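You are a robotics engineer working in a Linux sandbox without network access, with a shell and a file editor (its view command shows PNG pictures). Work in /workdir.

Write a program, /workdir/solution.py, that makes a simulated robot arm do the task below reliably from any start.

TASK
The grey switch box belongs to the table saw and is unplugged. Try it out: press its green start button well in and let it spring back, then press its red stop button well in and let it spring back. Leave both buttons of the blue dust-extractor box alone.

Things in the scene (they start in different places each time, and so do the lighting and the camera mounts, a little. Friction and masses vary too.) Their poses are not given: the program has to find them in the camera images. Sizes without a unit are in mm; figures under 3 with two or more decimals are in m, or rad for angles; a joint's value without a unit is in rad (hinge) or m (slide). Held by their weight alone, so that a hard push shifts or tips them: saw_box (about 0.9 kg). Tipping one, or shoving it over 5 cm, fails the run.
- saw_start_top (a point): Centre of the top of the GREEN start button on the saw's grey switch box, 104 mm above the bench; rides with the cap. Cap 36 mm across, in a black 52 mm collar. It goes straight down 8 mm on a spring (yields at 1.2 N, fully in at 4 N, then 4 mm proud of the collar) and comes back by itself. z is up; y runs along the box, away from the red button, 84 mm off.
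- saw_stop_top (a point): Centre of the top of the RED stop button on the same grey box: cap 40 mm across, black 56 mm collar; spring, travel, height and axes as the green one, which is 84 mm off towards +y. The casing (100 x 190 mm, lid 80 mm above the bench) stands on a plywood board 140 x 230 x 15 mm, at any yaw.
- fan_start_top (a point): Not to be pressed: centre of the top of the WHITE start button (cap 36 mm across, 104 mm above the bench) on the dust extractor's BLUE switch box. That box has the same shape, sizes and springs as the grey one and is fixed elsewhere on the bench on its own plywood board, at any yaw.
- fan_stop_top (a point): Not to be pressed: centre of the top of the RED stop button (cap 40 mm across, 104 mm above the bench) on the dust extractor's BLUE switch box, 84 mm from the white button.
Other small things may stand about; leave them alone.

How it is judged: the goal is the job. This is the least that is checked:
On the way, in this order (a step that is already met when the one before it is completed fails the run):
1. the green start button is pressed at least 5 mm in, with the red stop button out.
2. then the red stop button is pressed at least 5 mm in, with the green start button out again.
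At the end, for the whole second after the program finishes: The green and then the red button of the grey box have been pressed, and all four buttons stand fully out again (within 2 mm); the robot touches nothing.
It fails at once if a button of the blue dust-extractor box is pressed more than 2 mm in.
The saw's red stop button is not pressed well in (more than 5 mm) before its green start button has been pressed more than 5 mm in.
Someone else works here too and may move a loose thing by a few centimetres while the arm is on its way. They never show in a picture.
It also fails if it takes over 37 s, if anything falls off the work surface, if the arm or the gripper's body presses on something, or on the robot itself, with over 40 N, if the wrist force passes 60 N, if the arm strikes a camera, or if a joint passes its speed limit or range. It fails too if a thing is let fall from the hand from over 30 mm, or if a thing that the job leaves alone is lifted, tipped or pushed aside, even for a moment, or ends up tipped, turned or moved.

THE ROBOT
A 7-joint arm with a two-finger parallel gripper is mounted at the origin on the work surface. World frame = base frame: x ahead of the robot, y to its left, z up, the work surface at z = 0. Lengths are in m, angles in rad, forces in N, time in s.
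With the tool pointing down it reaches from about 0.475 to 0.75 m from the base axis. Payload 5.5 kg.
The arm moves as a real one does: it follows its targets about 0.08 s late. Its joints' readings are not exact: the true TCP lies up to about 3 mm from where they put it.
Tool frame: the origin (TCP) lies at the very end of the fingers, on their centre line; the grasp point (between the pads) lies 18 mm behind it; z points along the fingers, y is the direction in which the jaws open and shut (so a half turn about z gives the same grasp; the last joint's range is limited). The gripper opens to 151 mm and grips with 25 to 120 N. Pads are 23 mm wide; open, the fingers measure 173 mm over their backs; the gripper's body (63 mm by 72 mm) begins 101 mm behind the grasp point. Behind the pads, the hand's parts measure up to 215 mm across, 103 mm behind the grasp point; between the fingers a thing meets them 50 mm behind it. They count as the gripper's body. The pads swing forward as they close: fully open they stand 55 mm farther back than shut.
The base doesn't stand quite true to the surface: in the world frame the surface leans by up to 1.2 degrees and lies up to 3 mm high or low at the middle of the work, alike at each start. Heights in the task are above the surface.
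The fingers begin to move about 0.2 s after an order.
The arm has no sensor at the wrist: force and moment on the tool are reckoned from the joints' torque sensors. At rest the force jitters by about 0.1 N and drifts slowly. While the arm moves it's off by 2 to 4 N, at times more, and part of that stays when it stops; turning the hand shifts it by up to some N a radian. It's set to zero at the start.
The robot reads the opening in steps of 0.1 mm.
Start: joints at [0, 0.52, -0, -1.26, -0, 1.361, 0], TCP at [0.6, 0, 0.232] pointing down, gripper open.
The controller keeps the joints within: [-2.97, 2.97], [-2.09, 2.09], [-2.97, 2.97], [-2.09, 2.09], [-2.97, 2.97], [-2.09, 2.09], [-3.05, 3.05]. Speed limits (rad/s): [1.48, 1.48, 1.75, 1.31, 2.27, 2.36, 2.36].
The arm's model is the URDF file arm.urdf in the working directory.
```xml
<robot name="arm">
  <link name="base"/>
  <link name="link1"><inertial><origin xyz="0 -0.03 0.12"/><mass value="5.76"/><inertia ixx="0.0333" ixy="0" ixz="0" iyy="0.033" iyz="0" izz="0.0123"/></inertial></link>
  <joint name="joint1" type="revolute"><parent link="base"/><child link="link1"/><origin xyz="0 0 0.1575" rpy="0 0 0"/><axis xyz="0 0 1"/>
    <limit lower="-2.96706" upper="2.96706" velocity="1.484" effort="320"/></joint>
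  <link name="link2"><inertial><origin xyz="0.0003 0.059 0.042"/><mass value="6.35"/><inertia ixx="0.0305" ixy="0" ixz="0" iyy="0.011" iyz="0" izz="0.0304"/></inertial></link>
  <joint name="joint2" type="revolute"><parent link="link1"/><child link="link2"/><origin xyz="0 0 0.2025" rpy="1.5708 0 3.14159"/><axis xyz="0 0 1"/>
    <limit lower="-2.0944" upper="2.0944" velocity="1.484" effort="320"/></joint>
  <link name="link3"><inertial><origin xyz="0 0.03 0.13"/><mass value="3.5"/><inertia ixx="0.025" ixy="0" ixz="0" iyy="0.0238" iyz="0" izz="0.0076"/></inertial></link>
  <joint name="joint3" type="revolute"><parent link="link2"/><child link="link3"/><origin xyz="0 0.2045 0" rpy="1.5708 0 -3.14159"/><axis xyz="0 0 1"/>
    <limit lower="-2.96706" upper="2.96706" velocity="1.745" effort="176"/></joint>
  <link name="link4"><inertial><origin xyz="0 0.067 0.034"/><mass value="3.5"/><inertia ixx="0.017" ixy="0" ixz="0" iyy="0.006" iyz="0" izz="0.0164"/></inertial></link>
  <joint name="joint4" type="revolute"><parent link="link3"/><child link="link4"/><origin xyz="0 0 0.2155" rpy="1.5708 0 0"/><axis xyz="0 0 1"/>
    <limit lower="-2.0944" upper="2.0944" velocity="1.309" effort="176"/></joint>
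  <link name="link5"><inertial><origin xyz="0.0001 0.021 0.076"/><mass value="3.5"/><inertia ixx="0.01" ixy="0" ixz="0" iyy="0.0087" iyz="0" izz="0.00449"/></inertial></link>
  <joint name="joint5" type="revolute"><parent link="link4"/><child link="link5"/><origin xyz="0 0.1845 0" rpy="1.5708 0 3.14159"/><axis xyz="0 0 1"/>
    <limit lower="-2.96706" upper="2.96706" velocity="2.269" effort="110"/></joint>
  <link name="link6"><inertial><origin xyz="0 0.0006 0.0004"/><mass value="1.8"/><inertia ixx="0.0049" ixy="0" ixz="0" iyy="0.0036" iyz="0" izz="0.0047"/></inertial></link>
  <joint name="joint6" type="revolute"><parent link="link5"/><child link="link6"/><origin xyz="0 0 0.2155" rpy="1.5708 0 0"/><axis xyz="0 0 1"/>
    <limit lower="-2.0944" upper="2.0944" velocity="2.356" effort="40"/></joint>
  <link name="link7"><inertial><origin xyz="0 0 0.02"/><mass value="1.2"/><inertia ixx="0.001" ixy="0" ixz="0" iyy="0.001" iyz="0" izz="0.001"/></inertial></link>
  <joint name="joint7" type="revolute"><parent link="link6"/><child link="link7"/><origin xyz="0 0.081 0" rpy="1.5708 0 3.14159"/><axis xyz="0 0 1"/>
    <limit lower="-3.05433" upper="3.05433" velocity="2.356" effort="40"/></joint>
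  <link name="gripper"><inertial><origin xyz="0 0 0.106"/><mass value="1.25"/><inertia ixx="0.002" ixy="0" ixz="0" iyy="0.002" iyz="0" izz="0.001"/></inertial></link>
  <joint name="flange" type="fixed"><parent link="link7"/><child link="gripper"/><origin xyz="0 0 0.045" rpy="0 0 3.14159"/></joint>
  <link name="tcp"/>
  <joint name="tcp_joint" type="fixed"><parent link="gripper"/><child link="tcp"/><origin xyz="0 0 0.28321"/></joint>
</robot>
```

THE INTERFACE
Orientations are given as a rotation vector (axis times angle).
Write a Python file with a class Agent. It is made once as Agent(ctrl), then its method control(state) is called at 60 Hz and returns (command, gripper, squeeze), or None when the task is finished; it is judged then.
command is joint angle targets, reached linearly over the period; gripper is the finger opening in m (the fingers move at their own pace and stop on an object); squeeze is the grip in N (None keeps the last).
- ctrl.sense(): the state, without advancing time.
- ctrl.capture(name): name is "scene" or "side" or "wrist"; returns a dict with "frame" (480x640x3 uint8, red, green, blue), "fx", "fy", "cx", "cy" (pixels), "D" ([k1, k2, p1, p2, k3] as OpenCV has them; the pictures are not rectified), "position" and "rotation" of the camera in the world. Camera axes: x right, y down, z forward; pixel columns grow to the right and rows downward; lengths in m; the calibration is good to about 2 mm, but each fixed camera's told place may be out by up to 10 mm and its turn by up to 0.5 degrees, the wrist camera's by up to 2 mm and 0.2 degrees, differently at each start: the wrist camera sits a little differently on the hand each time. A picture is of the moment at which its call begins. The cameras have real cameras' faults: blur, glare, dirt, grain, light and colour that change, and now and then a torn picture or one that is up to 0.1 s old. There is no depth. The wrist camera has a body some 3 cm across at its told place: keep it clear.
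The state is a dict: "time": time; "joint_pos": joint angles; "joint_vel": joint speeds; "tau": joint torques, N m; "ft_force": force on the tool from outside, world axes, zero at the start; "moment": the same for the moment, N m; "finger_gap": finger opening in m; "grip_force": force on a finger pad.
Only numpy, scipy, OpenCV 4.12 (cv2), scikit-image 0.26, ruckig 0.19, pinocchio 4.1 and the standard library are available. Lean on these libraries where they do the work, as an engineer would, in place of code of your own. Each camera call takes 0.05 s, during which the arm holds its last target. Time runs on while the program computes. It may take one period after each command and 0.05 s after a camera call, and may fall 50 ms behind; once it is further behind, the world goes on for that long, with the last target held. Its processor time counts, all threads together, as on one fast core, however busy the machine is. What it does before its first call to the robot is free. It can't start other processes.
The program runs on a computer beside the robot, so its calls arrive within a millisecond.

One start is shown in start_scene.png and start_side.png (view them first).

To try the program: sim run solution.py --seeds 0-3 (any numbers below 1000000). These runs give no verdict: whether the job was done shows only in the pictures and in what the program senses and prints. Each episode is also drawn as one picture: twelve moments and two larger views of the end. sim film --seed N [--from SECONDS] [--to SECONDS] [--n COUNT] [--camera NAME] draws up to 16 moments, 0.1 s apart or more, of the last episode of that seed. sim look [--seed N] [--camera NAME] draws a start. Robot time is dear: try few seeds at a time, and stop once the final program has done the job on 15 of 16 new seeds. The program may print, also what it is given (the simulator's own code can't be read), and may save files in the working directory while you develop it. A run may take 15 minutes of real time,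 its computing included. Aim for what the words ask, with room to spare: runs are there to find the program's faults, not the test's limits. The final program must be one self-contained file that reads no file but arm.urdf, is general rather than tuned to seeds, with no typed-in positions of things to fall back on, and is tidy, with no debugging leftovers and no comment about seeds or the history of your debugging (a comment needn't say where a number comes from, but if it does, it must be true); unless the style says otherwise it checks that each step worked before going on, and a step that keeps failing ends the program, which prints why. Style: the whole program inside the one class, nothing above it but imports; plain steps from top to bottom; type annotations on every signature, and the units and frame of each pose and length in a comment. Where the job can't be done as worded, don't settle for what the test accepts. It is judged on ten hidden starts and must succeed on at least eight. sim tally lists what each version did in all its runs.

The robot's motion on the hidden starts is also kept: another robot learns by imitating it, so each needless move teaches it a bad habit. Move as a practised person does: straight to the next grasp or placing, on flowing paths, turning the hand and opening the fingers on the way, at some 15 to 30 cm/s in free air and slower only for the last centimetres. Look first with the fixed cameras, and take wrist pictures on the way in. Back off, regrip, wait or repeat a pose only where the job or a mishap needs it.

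View /workdir/start_scene.png

View /workdir/start_side.png

```bash
cd /workdir; ls -la; sim --help; sim run --help; sim look --help; sim film --help; nproc; python3 --version
```

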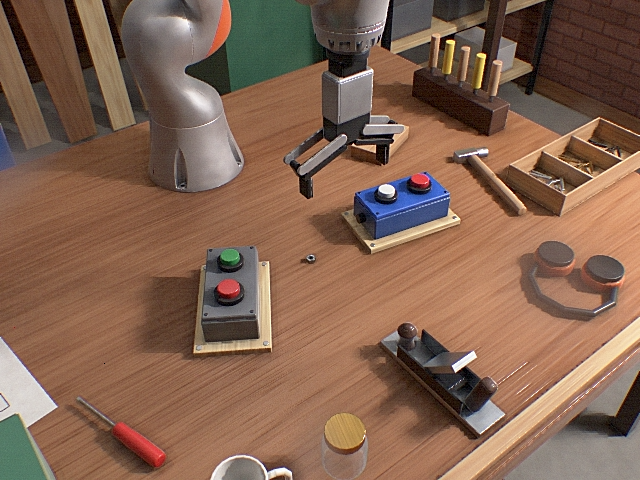

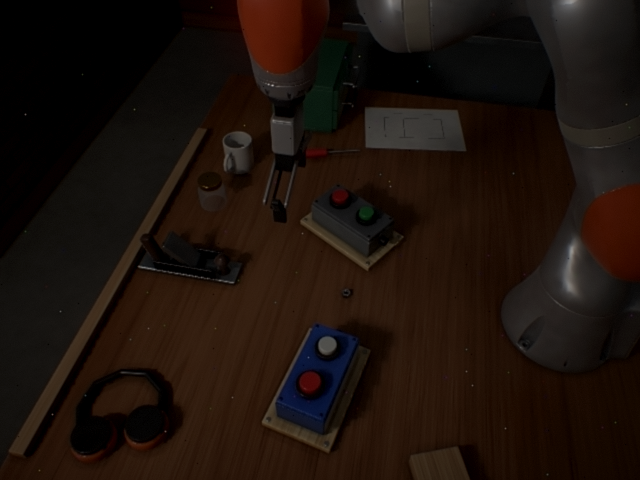

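```text
total 892
drwxr-xr-x  3 agent agent   4096 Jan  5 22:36 .
drwxr-xr-x 23 root  root    4096 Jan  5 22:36 ..
-rw-r--r--  1 agent agent   3295 Jan  1  1970 arm.urdf
drwxr-xr-x  2 agent agent   4096 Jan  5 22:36 pics
-rw-r--r--  1 agent agent 576535 Jan  1  1970 start_scene.png
-rw-r--r--  1 agent agent 316842 Jan  1  1970 start_side.png
usage: sim [-h] {run,look,film,tally} ...

positional arguments:
  {run,look,film,tally}

options:
  -h, --help            show this help message and exit
usage: sim run [-h] [--seeds SEEDS] [--film] program

positional arguments:
  program

options:
  -h, --help     show this help message and exit
  --seeds SEEDS
  --film
usage: sim look [-h] [--seed SEED] [--camera CAMERA]

options:
  -h, --help       show this help message and exit
  --seed SEED
  --camera CAMERA
usage: sim film [-h] [--seed SEED] [--from START] [--to STOP] [--n N]
                [--camera CAMERA]

options:
  -h, --help       show this help message and exit
  --seed SEED
  --from START
  --to STOP
  --n N
  --camera CAMERA
4
Python 3.13.15
```

```bash
cd /workdir; for s in 1 2 3 4 5 6; do sim look --seed $s; done; sim look --seed 1 --camera wrist; sim look --seed 1 --camera side; ls pics; sim tally
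```

```text
picture: /workdir/pics/look_1.png
picture: /workdir/pics/look_2.png
picture: /workdir/pics/look_3.png
picture: /workdir/pics/look_4.png
picture: /workdir/pics/look_5.png
picture: /workdir/pics/look_6.png
picture: /workdir/pics/look_7.png
picture: /workdir/pics/look_8.png
look_1.png
look_2.png
look_3.png
look_4.png
look_5.png
look_6.png
look_7.png
look_8.png
no runs yet
```

```bash
cd /workdir; python3 -c "
import cv2,numpy as np
im=[cv2.imread(f'pics/look_{i}.png') for i in range(1,9)]
print([i.shape for i in im])
im=[cv2.resize(i,(640,480)) for i in im]+[np.zeros((480,640,3),np.uint8)]
cv2.imwrite('m.png',np.vstack([np.hstack(im[i:i+3]) for i in (0,3,6)]))"
```

View /workdir/m.png

```text
[(480, 640, 3), (480, 640, 3), (480, 640, 3), (480, 640, 3), (480, 640, 3), (480, 640, 3), (480, 640, 3), (480, 640, 3)]
```

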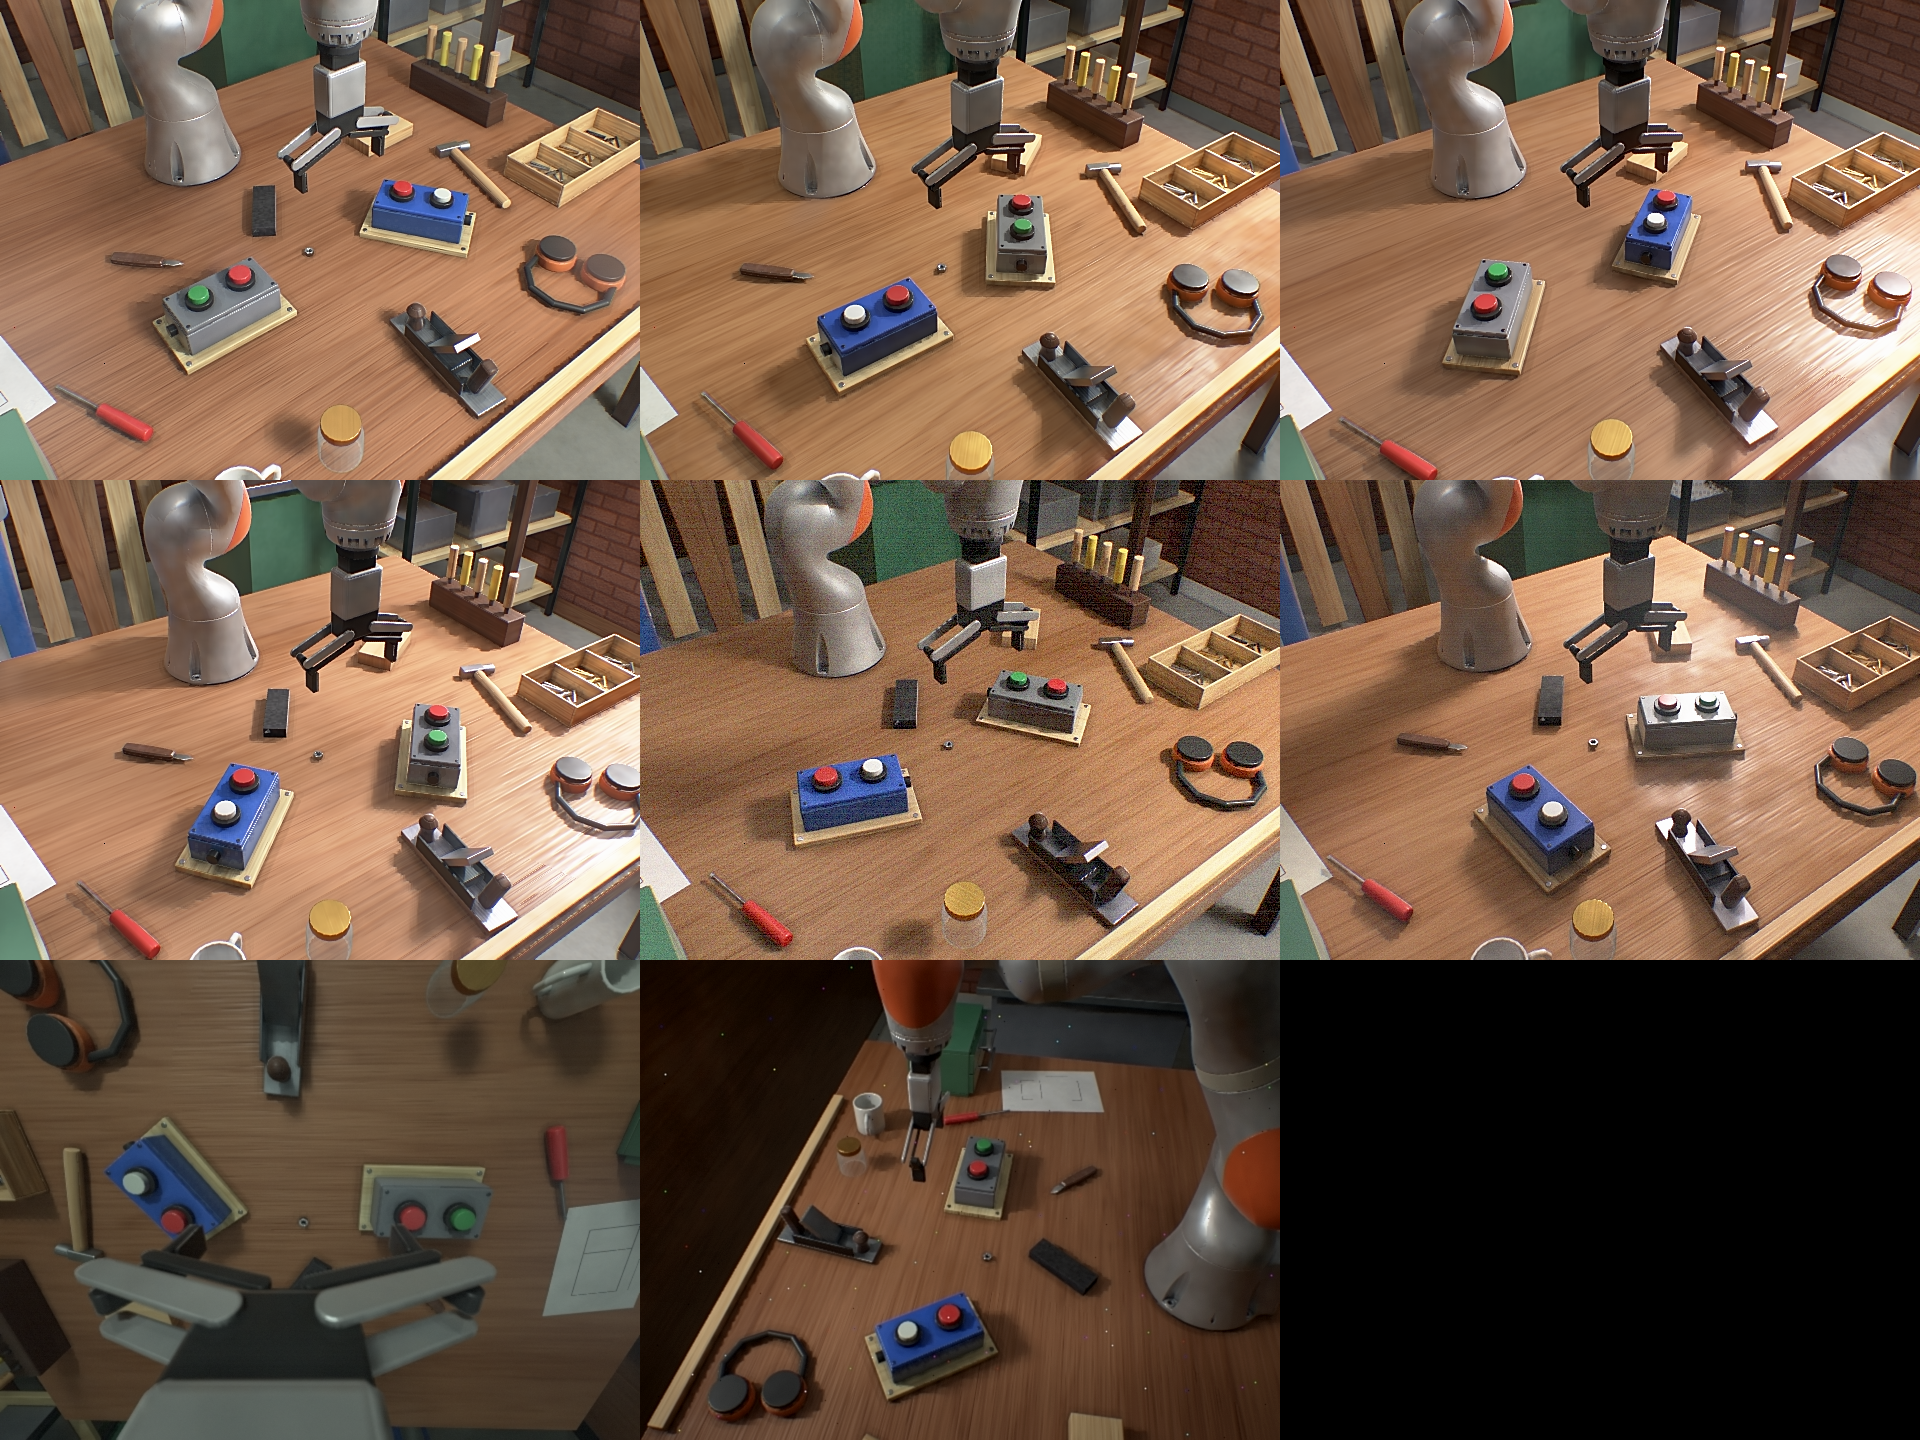

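```bash
cd /workdir; mkdir -p dev; cat > dev/probe.py <<'E'
import numpy as np, pickle, time, os
class Agent:
    def __init__(s, ctrl):
        s.c=ctrl; s.g=s.run(); s.log=[]
    def control(s, st):
        s.st=st
        return next(s.g,None)
    def run(s):
        q=np.array(s.st['joint_pos'])
        print(s.st)
        for n in ('scene','side','wrist'):
            p=s.c.capture(n); s.log.append((n,p,s.c.sense()))
            print(n,{k:v for k,v in p.items() if k!='frame'}, s.c.sense()['time'])
        for i in range(130):
            if i%10==0: print(round(s.st['time'],3),s.st['finger_gap'],s.st['grip_force'],np.round(s.st['ft_force'],2))
            yield q,0.0,25
        for n in ('scene','side','wrist'):
            p=s.c.capture(n); s.log.append((n,p,s.c.sense()))
        k=len([f for f in os.listdir('dev') if f.startswith('probe_')])
        pickle.dump(s.log,open(f'dev/probe_{k}.pkl','wb'))
E
sim run dev/probe.py --seeds 6; ls dev pics
```

```text
seed 6: ran (3.77 s)
  peaks (forces smoothed over 0.04 s; joint_speed as a share of its limit): {'wrist_N': 0.21, 'joint_speed': 0.0}
  printed:
    {'time': 0.0, 'joint_pos': array([-6.79397300e-06,  5.20194950e-01,  1.86627765e-06, -1.26020205e+00,
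           -8.45448671e-06,  1.36120876e+00, -1.37787906e-06]), 'joint_vel': array([ 0.00014912, -0.00139644, -0.00065113,  0.00064287,  0.00053103,
           -0.00045421,  0.00031434]), 'tau': array([ 1.13383540e+00, -5.79007026e+01,  1.21303403e-01,  2.72784453e+01,
           -6.29943620e-01,  2.38761891e-02,  2.26148497e-03]), 'ft_force': array([0., 0., 0.]), 'moment': array([0.00251394, 0.00091485, 0.00116598]), 'grip_force': 0.0, 'finger_gap': 0.150749}
    scene {'fx': 616.6666666666666, 'fy': 616.6666666666666, 'cx': 319.5, 'cy': 239.5, 'D': array([0., 0., 0., 0., 0.]), 'position': array([ 1.27228319, -0.51084873,  0.8861339 ]), 'rotation': array([-2.05751382, -1.09128234,  0.50515145])} 0.05
    side {'fx': 534.53, 'fy': 534.53, 'cx': 319.5, 'cy': 239.5, 'D': array([0., 0., 0., 0., 0.]), 'position': array([0.38504185, 0.79599548, 0.95985727]), 'rotation': array([-0.29802367,  2.82330724, -1.1392308 ])} 0.1
    wrist {'fx': 233.89522240527182, 'fy': 233.36540362438222, 'cx': 317.53887973640855, 'cy': 238.1635914332784, 'D': array([0., 0., 0., 0., 0.]), 'position': array([ 0.69709144, -0.01509848,  0.4555873 ]), 'rotation': array([ 2.02452844, -2.02353912, -0.36969351])} 0.15
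    0.0 0.150749 0.0 [0. 0. 0.]
    0.317 0.150749 0.0 [ 0.02 -0.02 -0.  ]
    0.483 0.136652 0.0 [ 0.11  0.23 -0.09]
    0.65 0.10972799999999999 0.0 [ 0.16  0.2  -0.02]
    0.817 0.077851 0.0 [ 0.1   0.22 -0.23]
    0.983 0.051181 0.0 [ 0.13  0.18 -0.09]
    1.15 0.024510999999999998 0.0 [0.16 0.21 0.03]
    1.317 0.000254 0.0 [0.04 0.26 0.08]
    1.483 0.0 0.0 [0.09 0.28 0.17]
    1.65 0.0 0.0 [0.12 0.22 0.19]
    1.817 0.0 0.0 [0.06 0.22 0.01]
    1.983 -0.0 0.0 [0.02 0.21 0.05]
    2.15 0.0 0.0 [0.06 0.29 0.05]
seed 6 drawn, picture: /workdir/pics/film_1_6.png
1 run
dev:
probe.py
probe_0.pkl

pics:
film_1_6.png
look_1.png
look_2.png
look_3.png
look_4.png
look_5.png
look_6.png
look_7.png
look_8.png
```

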